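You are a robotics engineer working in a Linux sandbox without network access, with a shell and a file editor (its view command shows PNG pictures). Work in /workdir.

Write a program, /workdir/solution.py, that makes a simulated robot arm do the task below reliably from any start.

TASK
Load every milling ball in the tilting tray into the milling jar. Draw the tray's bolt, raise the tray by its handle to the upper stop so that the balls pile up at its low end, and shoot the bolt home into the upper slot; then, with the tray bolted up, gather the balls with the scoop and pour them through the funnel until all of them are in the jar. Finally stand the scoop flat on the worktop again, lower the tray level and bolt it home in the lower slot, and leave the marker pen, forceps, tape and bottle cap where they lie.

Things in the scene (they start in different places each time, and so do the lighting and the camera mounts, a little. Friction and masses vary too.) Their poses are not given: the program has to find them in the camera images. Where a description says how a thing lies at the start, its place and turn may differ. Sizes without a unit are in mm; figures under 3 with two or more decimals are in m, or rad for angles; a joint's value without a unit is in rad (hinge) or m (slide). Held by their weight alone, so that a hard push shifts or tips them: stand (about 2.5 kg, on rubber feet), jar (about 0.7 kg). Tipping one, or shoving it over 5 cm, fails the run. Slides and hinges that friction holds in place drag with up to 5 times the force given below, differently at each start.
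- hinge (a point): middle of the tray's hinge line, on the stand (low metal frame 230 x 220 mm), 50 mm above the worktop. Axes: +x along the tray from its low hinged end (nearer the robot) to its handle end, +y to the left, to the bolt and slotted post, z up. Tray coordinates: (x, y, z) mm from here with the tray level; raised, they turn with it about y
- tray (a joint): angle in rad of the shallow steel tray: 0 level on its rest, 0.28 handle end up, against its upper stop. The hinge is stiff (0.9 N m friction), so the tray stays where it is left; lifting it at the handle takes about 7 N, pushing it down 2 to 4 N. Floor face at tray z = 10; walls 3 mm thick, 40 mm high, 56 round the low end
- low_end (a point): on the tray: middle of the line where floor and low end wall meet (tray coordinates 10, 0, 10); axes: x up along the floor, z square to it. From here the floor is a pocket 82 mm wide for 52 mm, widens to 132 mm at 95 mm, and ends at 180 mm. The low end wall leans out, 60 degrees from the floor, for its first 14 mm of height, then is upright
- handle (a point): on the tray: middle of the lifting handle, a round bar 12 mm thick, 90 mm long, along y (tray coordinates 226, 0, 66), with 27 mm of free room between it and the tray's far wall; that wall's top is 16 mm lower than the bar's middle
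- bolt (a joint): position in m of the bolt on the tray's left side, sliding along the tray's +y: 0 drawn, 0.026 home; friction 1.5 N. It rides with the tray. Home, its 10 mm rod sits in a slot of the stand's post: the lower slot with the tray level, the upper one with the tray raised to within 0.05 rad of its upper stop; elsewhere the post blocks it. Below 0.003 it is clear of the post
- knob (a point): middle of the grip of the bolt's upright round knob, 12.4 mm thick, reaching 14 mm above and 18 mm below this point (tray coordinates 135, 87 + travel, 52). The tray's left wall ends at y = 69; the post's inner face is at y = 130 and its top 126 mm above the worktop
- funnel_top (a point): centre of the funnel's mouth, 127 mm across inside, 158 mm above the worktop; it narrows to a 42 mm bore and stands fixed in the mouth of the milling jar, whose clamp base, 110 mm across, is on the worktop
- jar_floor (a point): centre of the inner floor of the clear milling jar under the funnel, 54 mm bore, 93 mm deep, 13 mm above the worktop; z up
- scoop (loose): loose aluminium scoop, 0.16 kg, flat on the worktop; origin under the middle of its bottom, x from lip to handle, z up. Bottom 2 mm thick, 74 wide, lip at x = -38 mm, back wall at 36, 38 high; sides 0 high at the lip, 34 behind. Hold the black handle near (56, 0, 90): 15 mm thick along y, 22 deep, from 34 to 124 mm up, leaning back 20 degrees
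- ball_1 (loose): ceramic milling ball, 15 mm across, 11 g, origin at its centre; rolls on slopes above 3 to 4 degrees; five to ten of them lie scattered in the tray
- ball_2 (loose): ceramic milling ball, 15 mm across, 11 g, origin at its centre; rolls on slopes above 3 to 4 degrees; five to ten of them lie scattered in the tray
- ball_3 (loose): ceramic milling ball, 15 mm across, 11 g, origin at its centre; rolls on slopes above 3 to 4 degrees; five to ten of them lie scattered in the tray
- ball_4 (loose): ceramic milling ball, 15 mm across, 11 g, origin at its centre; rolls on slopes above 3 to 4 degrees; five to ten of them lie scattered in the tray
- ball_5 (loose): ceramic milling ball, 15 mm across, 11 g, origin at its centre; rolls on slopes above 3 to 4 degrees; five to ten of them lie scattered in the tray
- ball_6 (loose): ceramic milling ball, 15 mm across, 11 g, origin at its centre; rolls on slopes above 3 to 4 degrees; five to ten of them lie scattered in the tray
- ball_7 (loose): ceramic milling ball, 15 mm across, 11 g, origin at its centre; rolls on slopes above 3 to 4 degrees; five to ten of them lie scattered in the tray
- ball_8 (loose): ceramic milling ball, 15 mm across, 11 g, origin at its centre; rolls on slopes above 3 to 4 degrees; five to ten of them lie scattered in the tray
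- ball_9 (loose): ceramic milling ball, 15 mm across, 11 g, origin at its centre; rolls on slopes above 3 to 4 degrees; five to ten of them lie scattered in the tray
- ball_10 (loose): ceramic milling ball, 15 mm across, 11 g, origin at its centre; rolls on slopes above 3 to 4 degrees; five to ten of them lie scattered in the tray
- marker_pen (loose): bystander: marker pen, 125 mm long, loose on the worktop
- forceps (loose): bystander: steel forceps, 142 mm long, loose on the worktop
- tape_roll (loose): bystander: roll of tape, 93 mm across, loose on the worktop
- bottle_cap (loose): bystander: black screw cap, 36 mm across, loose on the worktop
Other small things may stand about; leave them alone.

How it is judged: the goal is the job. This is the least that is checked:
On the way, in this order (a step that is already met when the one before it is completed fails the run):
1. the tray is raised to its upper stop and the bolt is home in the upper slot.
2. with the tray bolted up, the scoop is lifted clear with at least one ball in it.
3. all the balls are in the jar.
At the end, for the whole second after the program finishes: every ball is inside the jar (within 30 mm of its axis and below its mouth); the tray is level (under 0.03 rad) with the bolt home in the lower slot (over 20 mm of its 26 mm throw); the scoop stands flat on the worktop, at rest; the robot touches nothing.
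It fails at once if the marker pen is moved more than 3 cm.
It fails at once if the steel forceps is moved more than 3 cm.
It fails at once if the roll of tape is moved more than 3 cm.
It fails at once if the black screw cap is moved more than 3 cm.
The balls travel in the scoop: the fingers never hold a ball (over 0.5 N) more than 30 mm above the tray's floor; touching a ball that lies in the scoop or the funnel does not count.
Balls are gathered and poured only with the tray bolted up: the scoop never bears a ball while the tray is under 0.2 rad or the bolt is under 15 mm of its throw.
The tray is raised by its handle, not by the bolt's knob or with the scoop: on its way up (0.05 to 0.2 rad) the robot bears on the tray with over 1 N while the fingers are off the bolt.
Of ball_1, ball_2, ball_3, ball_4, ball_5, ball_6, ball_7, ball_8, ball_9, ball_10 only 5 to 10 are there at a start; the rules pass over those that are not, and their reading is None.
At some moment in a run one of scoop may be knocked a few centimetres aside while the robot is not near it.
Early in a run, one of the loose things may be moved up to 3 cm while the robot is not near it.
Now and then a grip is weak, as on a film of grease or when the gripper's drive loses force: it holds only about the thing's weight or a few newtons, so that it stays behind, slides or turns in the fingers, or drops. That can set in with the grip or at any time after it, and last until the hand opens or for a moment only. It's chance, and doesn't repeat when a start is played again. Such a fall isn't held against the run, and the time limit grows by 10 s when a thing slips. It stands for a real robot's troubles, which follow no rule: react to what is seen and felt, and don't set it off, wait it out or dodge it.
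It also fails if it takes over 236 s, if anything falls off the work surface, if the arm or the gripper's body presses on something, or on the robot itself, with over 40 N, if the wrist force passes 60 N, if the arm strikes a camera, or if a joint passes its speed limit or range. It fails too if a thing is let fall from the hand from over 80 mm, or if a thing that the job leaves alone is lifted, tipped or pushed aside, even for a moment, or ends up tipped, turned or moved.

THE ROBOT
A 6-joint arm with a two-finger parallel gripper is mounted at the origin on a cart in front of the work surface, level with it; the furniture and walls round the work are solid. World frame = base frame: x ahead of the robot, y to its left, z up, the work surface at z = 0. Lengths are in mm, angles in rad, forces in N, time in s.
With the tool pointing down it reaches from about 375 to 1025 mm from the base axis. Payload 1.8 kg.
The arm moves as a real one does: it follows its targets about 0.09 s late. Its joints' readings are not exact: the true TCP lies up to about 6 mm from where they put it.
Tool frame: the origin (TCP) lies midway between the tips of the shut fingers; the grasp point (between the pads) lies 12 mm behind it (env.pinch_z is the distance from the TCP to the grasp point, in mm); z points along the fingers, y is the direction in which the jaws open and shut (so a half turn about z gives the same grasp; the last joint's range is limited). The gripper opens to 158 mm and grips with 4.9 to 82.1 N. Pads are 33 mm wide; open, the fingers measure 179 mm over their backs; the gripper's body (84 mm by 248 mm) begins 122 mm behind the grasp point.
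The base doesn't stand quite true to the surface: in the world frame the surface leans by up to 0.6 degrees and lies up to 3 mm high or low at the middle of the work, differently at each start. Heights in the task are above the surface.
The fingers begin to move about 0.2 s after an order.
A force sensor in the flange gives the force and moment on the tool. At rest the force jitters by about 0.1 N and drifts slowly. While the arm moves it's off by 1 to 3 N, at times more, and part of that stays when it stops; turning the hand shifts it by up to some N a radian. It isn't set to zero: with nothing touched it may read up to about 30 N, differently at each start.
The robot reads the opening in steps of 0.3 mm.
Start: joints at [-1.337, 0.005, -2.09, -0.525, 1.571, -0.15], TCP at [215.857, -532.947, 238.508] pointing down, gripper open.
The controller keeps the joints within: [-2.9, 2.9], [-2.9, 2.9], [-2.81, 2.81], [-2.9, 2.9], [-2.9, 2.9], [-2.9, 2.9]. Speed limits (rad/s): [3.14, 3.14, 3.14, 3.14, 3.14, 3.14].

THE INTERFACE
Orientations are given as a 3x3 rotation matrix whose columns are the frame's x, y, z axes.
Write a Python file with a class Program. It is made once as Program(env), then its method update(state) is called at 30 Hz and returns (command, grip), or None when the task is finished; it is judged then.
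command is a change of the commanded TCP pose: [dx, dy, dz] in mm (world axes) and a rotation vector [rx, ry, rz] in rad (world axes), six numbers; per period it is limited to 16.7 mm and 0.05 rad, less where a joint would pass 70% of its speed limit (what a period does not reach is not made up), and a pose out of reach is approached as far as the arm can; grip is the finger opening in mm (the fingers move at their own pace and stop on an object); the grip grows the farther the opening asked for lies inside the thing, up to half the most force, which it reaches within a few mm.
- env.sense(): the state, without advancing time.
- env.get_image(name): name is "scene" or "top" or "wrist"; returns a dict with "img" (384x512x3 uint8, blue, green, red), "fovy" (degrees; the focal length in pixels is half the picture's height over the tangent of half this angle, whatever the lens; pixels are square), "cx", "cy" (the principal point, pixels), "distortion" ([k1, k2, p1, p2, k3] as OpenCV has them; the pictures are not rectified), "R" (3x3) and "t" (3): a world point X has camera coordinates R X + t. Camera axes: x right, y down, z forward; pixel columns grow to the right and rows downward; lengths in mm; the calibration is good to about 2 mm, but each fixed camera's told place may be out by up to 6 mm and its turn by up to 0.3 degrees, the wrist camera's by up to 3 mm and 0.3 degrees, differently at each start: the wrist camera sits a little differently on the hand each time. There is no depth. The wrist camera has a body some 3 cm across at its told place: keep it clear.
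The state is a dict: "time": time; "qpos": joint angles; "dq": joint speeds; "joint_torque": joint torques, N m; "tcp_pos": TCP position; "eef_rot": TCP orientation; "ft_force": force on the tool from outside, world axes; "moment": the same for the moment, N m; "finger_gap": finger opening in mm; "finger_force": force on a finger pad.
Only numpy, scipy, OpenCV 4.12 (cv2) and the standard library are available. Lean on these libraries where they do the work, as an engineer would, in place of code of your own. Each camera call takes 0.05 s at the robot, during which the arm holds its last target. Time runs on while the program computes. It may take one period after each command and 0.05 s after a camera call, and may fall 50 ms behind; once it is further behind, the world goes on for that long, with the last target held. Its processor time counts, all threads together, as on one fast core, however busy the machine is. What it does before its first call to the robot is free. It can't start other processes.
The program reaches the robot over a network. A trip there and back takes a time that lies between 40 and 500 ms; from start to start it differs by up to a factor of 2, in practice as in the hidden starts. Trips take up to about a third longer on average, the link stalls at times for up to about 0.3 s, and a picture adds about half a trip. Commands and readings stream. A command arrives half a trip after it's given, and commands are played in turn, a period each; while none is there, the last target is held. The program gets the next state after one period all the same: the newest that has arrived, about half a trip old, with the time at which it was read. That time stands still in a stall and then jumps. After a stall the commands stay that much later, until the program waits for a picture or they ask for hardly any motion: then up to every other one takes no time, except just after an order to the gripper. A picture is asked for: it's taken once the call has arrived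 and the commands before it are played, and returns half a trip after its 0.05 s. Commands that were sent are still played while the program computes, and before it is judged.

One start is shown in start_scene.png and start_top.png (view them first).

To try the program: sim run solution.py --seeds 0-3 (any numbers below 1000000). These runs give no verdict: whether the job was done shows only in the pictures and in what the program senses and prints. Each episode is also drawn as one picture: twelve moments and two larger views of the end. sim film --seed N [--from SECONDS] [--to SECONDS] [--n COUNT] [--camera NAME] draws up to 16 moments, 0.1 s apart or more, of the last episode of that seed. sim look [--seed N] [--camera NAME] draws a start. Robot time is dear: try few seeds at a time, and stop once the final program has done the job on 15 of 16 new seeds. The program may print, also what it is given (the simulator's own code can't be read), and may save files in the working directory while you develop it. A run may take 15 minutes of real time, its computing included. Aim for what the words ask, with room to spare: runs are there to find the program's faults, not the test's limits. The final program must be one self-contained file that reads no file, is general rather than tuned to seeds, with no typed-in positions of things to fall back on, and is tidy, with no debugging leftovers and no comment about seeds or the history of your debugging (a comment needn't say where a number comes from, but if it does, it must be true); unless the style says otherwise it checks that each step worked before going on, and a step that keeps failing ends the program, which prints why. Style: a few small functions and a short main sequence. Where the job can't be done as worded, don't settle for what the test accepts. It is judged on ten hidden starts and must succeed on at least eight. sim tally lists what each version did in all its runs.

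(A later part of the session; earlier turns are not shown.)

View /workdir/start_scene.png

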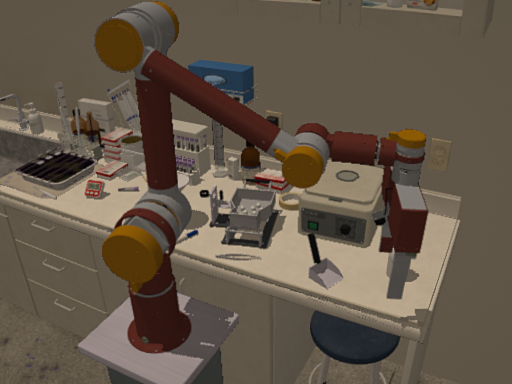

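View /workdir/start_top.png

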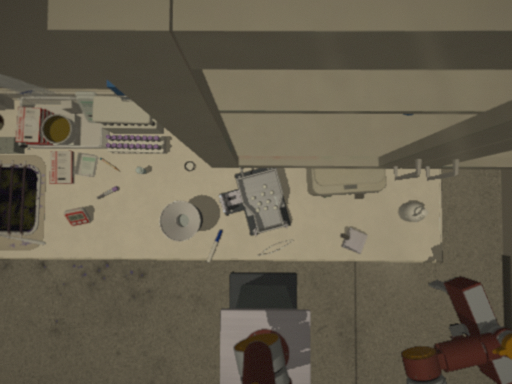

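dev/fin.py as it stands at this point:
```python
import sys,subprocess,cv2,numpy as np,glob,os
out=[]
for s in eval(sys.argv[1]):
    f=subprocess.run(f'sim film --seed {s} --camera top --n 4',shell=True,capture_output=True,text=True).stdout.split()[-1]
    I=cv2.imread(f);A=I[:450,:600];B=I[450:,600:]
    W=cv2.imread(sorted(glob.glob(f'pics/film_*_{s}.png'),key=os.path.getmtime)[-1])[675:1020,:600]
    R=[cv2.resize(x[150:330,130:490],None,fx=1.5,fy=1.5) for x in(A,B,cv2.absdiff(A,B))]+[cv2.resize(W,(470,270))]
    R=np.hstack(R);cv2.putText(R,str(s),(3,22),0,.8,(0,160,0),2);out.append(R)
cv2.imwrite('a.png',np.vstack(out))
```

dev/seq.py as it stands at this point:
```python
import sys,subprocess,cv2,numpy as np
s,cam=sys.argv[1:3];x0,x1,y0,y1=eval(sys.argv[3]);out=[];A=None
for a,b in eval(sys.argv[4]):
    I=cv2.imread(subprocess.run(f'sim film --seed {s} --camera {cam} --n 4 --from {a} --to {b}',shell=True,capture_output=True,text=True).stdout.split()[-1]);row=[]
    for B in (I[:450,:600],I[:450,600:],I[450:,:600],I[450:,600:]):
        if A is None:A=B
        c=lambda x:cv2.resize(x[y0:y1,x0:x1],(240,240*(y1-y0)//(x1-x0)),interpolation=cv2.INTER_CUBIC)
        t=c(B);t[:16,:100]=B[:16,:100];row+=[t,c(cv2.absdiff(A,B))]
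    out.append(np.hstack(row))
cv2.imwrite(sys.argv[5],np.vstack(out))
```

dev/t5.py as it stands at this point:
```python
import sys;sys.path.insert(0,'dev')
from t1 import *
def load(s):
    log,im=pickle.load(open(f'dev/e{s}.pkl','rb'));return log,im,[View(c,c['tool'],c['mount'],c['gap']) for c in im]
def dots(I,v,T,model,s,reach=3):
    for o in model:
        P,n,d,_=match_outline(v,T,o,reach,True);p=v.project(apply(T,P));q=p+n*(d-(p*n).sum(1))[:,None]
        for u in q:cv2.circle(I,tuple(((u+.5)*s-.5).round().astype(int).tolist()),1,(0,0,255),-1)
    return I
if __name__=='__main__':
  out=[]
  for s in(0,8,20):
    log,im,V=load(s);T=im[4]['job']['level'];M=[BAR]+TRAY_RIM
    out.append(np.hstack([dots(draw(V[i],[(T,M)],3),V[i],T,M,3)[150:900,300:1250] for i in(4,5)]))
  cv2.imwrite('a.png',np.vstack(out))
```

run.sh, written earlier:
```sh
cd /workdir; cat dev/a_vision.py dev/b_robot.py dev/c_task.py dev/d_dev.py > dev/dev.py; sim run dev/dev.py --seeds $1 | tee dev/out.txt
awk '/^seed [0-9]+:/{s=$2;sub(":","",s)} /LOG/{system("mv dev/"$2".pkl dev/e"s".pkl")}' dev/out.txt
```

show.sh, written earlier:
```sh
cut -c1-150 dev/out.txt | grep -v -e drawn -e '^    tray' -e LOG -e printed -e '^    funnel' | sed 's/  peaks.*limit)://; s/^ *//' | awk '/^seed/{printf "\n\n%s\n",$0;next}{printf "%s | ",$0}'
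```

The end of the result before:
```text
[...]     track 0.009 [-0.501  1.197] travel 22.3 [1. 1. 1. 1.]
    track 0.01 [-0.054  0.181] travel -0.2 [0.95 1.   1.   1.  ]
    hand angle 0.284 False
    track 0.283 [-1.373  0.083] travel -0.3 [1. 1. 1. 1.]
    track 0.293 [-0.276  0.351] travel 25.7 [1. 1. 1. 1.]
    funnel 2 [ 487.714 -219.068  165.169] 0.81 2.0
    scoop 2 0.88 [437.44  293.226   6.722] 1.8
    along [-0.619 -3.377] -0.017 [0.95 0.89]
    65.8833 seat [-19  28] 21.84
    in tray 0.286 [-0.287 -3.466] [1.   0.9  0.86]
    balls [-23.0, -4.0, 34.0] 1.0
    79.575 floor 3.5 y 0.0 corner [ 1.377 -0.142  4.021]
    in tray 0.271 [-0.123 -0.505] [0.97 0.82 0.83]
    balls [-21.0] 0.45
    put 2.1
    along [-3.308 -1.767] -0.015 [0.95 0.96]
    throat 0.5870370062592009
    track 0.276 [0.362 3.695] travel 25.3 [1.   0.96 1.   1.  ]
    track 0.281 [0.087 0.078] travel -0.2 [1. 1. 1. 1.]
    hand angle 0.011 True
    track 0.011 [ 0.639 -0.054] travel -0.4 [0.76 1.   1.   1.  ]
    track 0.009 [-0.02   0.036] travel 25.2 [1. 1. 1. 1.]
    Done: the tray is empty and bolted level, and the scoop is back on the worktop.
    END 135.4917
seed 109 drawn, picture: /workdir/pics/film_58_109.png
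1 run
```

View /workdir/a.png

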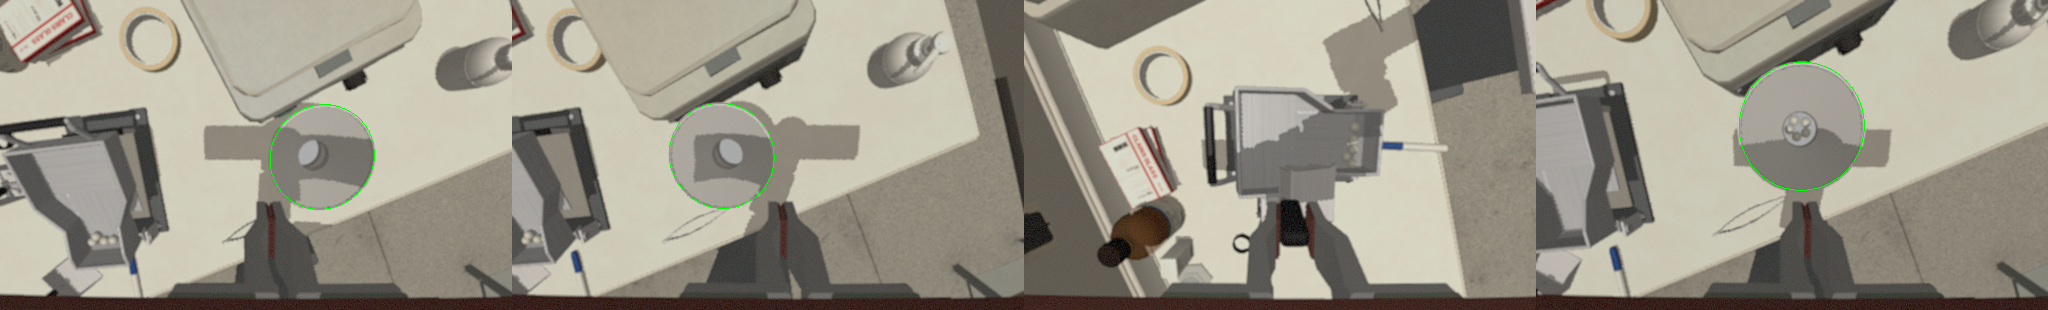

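```bash
cd /workdir; sed -i 's/if match\[0\] > 0.7 and in_sight/if match[0] > 0.6 and in_sight/' dev/a_vision.py; cat dev/a_vision.py dev/b_robot.py dev/c_task.py | grep -v '#D' > solution.py; python3 -m pyflakes solution.py; awk 'length>116' solution.py; sed -n '/^class Job/,/def look_at_tray/p' solution.py; sim run solution.py --seeds 110-113 | grep -v -e drawn -e printed; python3 dev/fin.py 110,111,112,113; sim tally | tail -1
```

View /workdir/a.png

```text
class Job:
    def __init__(self, robot):
        self.robot = robot
        self.worktop = 0.0  # its height
        self.level, self.angle, self.travel = None, 0.0, 0.0  # the tray's pose when level, its angle, the bolt
        self.funnel = None  # pose of its mouth
        self.scoop = self.scoop_home = None  # its pose at rest; the clear spot where it stood at first
        self.hold = self.seat = None  # the tool in the scoop's frame; the handle's ends in the picture

    def run(self):
        yield from self.survey()
        yield from self.measure_tray()
        yield from self.slide_bolt(0)
        yield from self.tilt_tray(TRAY_UP)
        yield from self.slide_bolt(BOLT_THROW)
        yield from self.measure_funnel()
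        yield from self.load_jar()
        yield from self.check_funnel()
        yield from self.look_at_tray([TRAY_UP - 0.05])
        yield from self.slide_bolt(0)
        yield from self.tilt_tray(0)
        yield from self.slide_bolt(BOLT_THROW)
        yield from self.robot.move(at_height(self.robot.target, TRAVEL_HEIGHT))
        yield from self.robot.settle()
        print("Done: the tray is empty and bolted level, and the scoop is back on the worktop.")

    # -- getting about and finding things

    def travel_to(self, goal):
        """Up, across and down, clear of everything on the bench."""
        robot = self.robot
        height = max(TRAVEL_HEIGHT, goal[2, 3])
        if robot.target[2, 3] < height - 15:
            yield from robot.move(at_height(robot.target, height))
        yield from robot.move(at_height(goal, height))
        yield from robot.move(goal)

    def sweep(self, stations):
        """Pictures from high above, at the given bearings and distances from the base."""
        self.robot.opening = 0
        views = []
        for bearing, reach in stations:
            yield from self.robot.move(pose(yaw=bearing) @ down((reach, 0, 320)))
            views.append((yield from self.robot.look()))
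        return views

    def look_closely(self, thing, height):
        """Two pictures from above a thing, one from either side."""
        robot = self.robot
        robot.opening = 0
        reach = np.clip(norm(thing[:2, 3]) - 40, 400, 690)
        stations = [pose(yaw=azimuth(thing)) @ down((reach, y, height)) for y in (70, -70)]
        stations.sort(key=lambda T: norm((T - robot.target)[:2, 3]))
        yield from self.travel_to(stations[0])
        first = yield from robot.look()
        yield from robot.move(stations[1])
        return [first, (yield from robot.look())]

    def beside_tray(self):
        places = grid(*WORK_AREA, 4)
        x, y, _ = apply(inv(self.level), np.c_[places, np.zeros(len(places))]).T
        return places[((abs(x - 150) > 150) | (abs(y) > 70)) & (places[:, 0] < 700)]

    def survey(self):
        robot = self.robot
        yield from robot.wait(0.2)
        robot.calibrate()
        views = yield from self.sweep([(-0.7, 470), (-0.25, 450), (0.2, 510), (0.72, 530)])
        self.level = find_tray(views)
        self.worktop = self.level[2, 3] - HINGE_HEIGHT
        self.funnel = find_funnel(views, grid(*WORK_AREA, 5), self.worktop)
        self.scoop = self.scoop_home = find_scoop(views, self.beside_tray(), self.worktop)
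        yield from robot.settle(0.1)
        robot.target = robot.tool  # at rest, the reading tells where the controller's target is

    def measure_funnel(self):
        """Find the funnel afresh, since the jar may have been moved."""
        views = yield from self.look_closely(self.funnel, 280)
        self.funnel = find_funnel(views, around(self.funnel, 70), self.worktop)

    # -- tray and bolt

    @property
    def tray(self):
        return self.level @ pose(pitch=-self.angle)

    def on_tray(self, x, y, z):
        return self.tray @ shift(x, y, z) @ HAND_ON_TRAY

    def measure_tray(self):
        """Two close looks, then a touch on the handle for the height."""
        robot = self.robot
        for _ in range(TRIES):
            views = []
            for station in (self.level @ down((70, 10, 150)), self.on_tray(130, -20, 130)):
                yield from robot.move(station)
                views.append((yield from robot.look()))
            self.level, match = fit(views, [BAR] + TRAY_RIM, self.level, (5, 5, 3, 0.03, 0.003, 0.003))
            if min(match[:2]) > 0.7:
                break
            self.level = find_tray(views)
        else:
            raise Failed("the tray cannot be measured")
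        yield from robot.move(self.on_tray(226, 20, 79))
        yield from robot.settle()
        contact = yield from robot.touch(DOWN, 14)
        if contact is None:
            raise Failed("the tray's handle is not where it was seen")
        self.level = shift(z=(inv(self.level) @ contact)[2, 3] - 72) @ self.level
        self.worktop = self.level[2, 3] - HINGE_HEIGHT
        yield from robot.move(self.on_tray(226, 20, 100))
        yield from self.look_at_tray()

    def look_at_tray(self, other_angles=()):
seed 110: ran (139.27 s, 5.37 s of it while the program computed)
  peaks (forces smoothed over 0.04 s; joint_speed as a share of its limit): {'wrist_N': 26.89, 'joint_speed': 0.67}
    Done: the tray is empty and bolted level, and the scoop is back on the worktop.
seed 111: ran (61.53 s, 5.29 s of it while the program computed)
  peaks (forces smoothed over 0.04 s; joint_speed as a share of its limit): {'wrist_N': 14.42, 'joint_speed': 0.43}
    Stopped: the bolt stays at 22 mm instead of 26 mm.
seed 112: ran (142.94 s, 5.34 s of it while the program computed)
  peaks (forces smoothed over 0.04 s; joint_speed as a share of its limit): {'wrist_N': 16.5, 'joint_speed': 0.61}
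    Done: the tray is empty and bolted level, and the scoop is back on the worktop.
seed 113: ran (143.05 s, 5.01 s of it while the program computed)
  peaks (forces smoothed over 0.04 s; joint_speed as a share of its limit): {'wrist_N': 16.99, 'joint_speed': 0.54}
    Done: the tray is empty and bolted level, and the scoop is back on the worktop.
4 run
version 17, solution.py as it stands: 4 runs, on seeds 110-113; peak wrist force 27 N, highest fall 102 mm, largest shift of a thing to be left alone 3 mm
```

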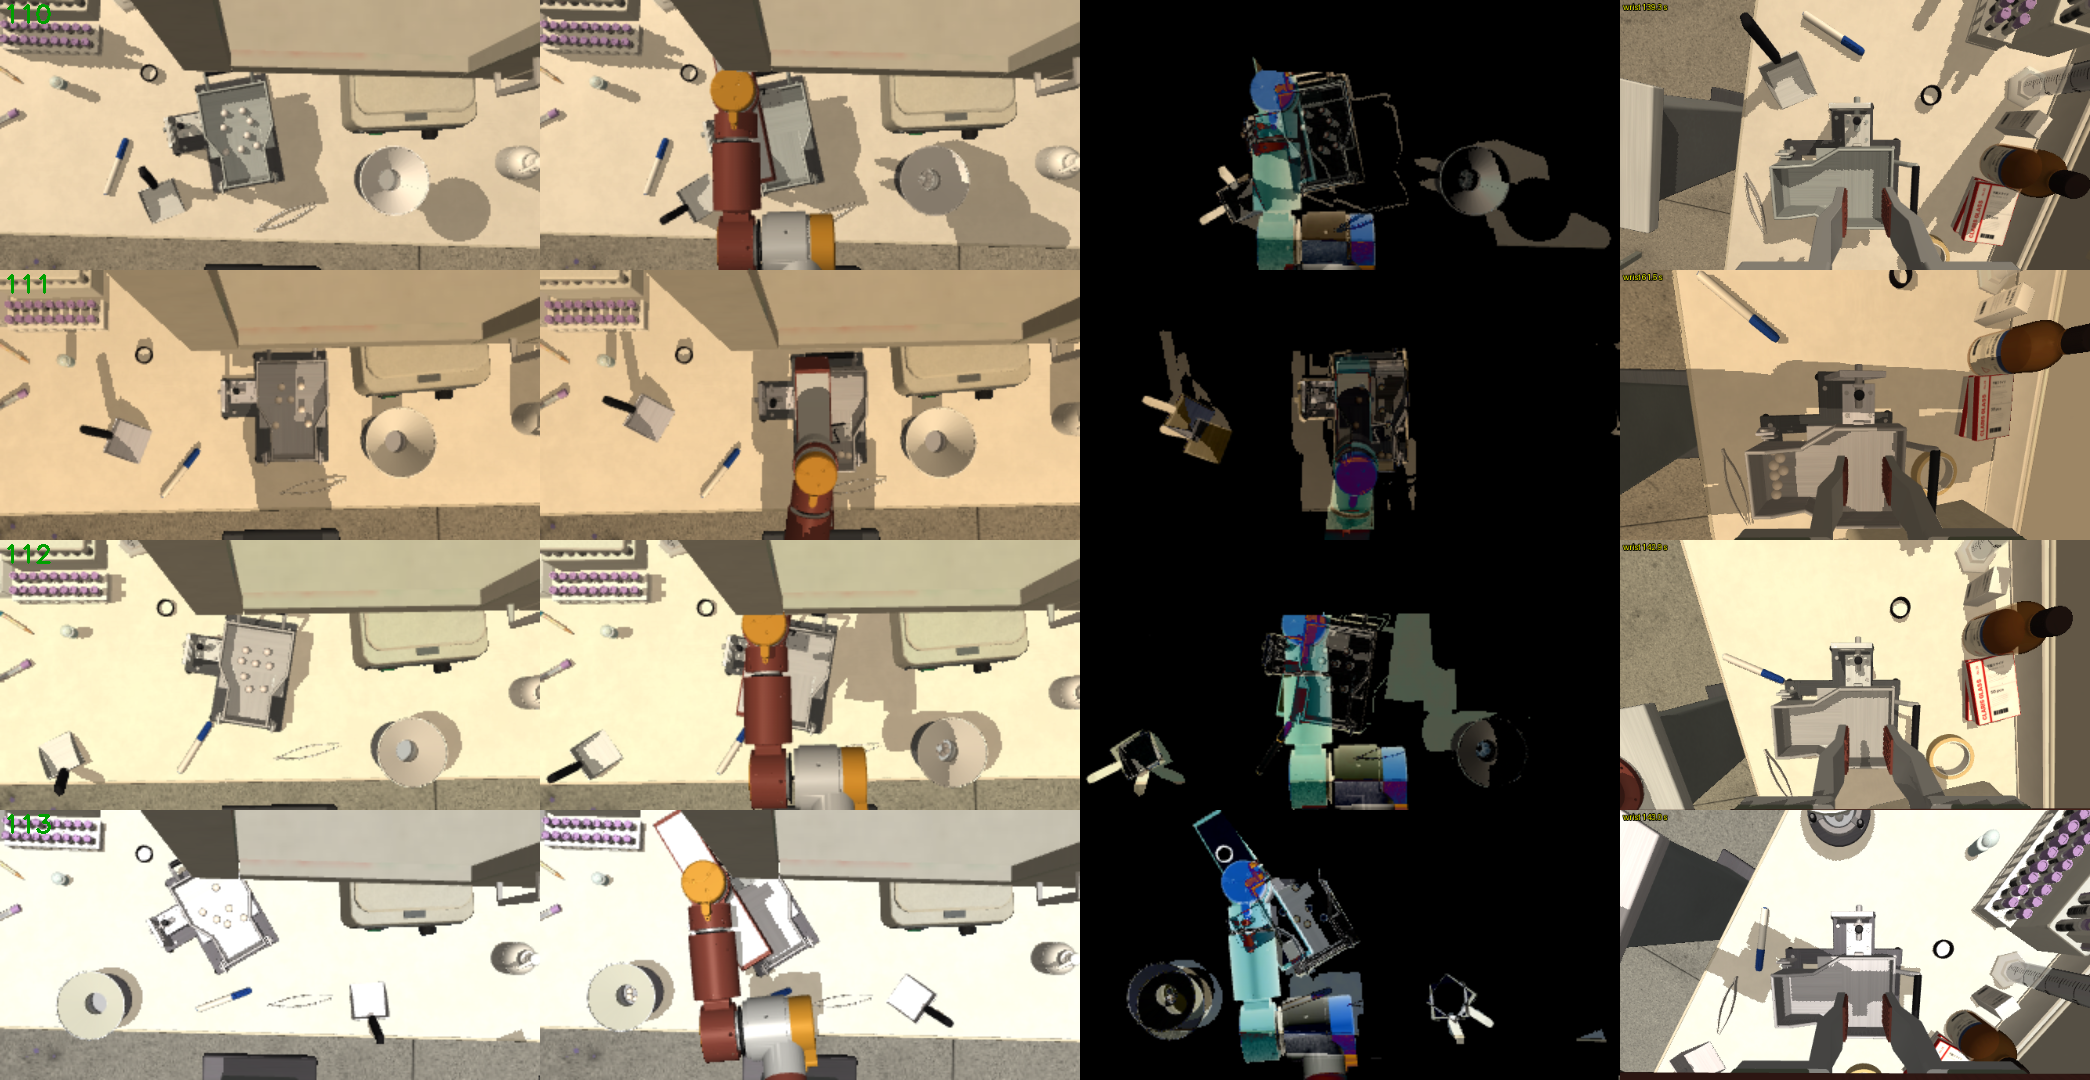

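```bash
cd /workdir; python3 dev/seq.py 112 top 230,300,250,320 '[(0,15),(20,35),(38,47),(55,90),(95,125)]' b.png; sh dev/run.sh 111,112 >/dev/null; sh dev/show.sh; sim tally | tail -2; python3 - <<'E'
import sys;sys.path.insert(0,'dev')
from t5 import *
log,im,V=load(111);ids=[i for i,c in enumerate(im) if abs(c['gap']-34)<2];row=[]
for i in ids[:6]:
    j=im[min(i+1,len(im)-1)]['job'];L=j['level'];T=L@pose(pitch=-float(j['angle']))
    I=draw(V[i],[(T,[BAR_FROM_LEFT,LEFT_WALL]),(L,[('e',POST_TOP)])],4)
    row.append(I[300:900,830:1500])
cv2.imwrite('a.png',np.vstack([np.hstack(row[:3]),np.hstack(row[3:])]))
E
```

View /workdir/a.png

View /workdir/b.png

```text


seed 111: ran (64.29 s, 3.67 s of it while the program computed)
{'wrist_N': 15.95, 'joint_speed': 0.43} | scoop 4 0.82 [476.742 327.294   7.511] 1.18 | level [435.848 -15.54   57.892] 0.0 [0.89 0.95 0.79] touch -1.2 | track 0.011 [0.225 0.756] travel 22.4 [1.   1.   1.   0.85] | track 0.016 [-0.155  0.413] travel -0.2 [1.   0.98 1.   1.  ] | hand angle 0.284 False | track 0.28 [-0.051 -0.507] travel 0.0 [1.   1.   1.   0.91] | track 0.291 [-2.89  4.13] travel 21.5 [1.   0.98 1.   0.78] | track 0.287 [-0.547 -0.364] travel 21.7 [1.   0.96 1.   0.61] | track 0.283 [-0.193 -0.204] travel 21.9 [1.   1.   1.   0.74] | track 0.292 [-0.432  0.608] travel 22.0 [1.   0.94 1.   0.83] | STOPPED the bolt stays at 22 mm instead of 26 mm | END 58.475 | 

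seed 112: ran (147.63 s, 6.77 s of it while the program computed)
{'wrist_N': 16.1, 'joint_speed': 0.61} | scoop 1 0.84 [387.097 473.319   2.245] -2.67 | level [452.137  81.028  53.725] -0.17 [0.99 1.   0.82] touch -1.5 | track 0.019 [-0.14   0.874] travel 23.6 [1.   0.98 1.   1.  ] | track 0.018 [-0.017  0.096] travel -0.7 [1. 1. 1. 1.] | hand angle 0.284 False | track 0.28 [-2.358  0.315] travel -0.7 [1. 1. 1. 1.] | track 0.278 [-1.346  0.09 ] travel 25.3 [1.   1.   1.   0.96] | scoop 2 0.82 [434.127 429.918   2.045] -2.41 | along [ 4.968 -2.256] 0.017 [1.   0.92] | 70.7917 seat [-20  27] 21.84 | in tray 0.255 [ 0.487 -1.988] [1.  0.9 0.9] | balls [-34.0, -18.0, 4.0, 33.0, 19.0] 1.0 | 84.775 floor 2.2 y 0.0 corner [0.535 0.072 2.079] | in tray 0.24 [ 0.285 -0.357] [1.   0.77 0.93] | balls [9.0, 34.0] 0.09 | put 0.3 | along [-0.178 -2.521] 0.018 [0.98 0.93] | throat 0.5318032781226738 | track 0.255 [-1.013  2.16 ] travel 25.3 [1.   0.98 1.   0.96] | track 0.253 [-0.631 -0.833] travel -0.6 [1. 1. 1. 1.] | hand angle 0.012 True | track 0.016 [0.456 0.281] travel -0.6 [1.   0.98 1.   1.  ] | track 0.019 [-0.162  0.175] travel 25.2 [1. 1. 1. 1.] | Done: the tray is empty and bolted level, and the scoop is back on the worktop. | END 142.375 | 2 run | version 17, solution.py as it stands: 4 runs, on seeds 110-113; peak wrist force 27 N, highest fall 102 mm, largest shift of a thing to be left alone 3 mm
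version 18, dev/dev.py: 2 runs, on seeds 111-112; peak wrist force 16 N, highest fall 96 mm, largest shift of a thing to be left alone 3 mm
```

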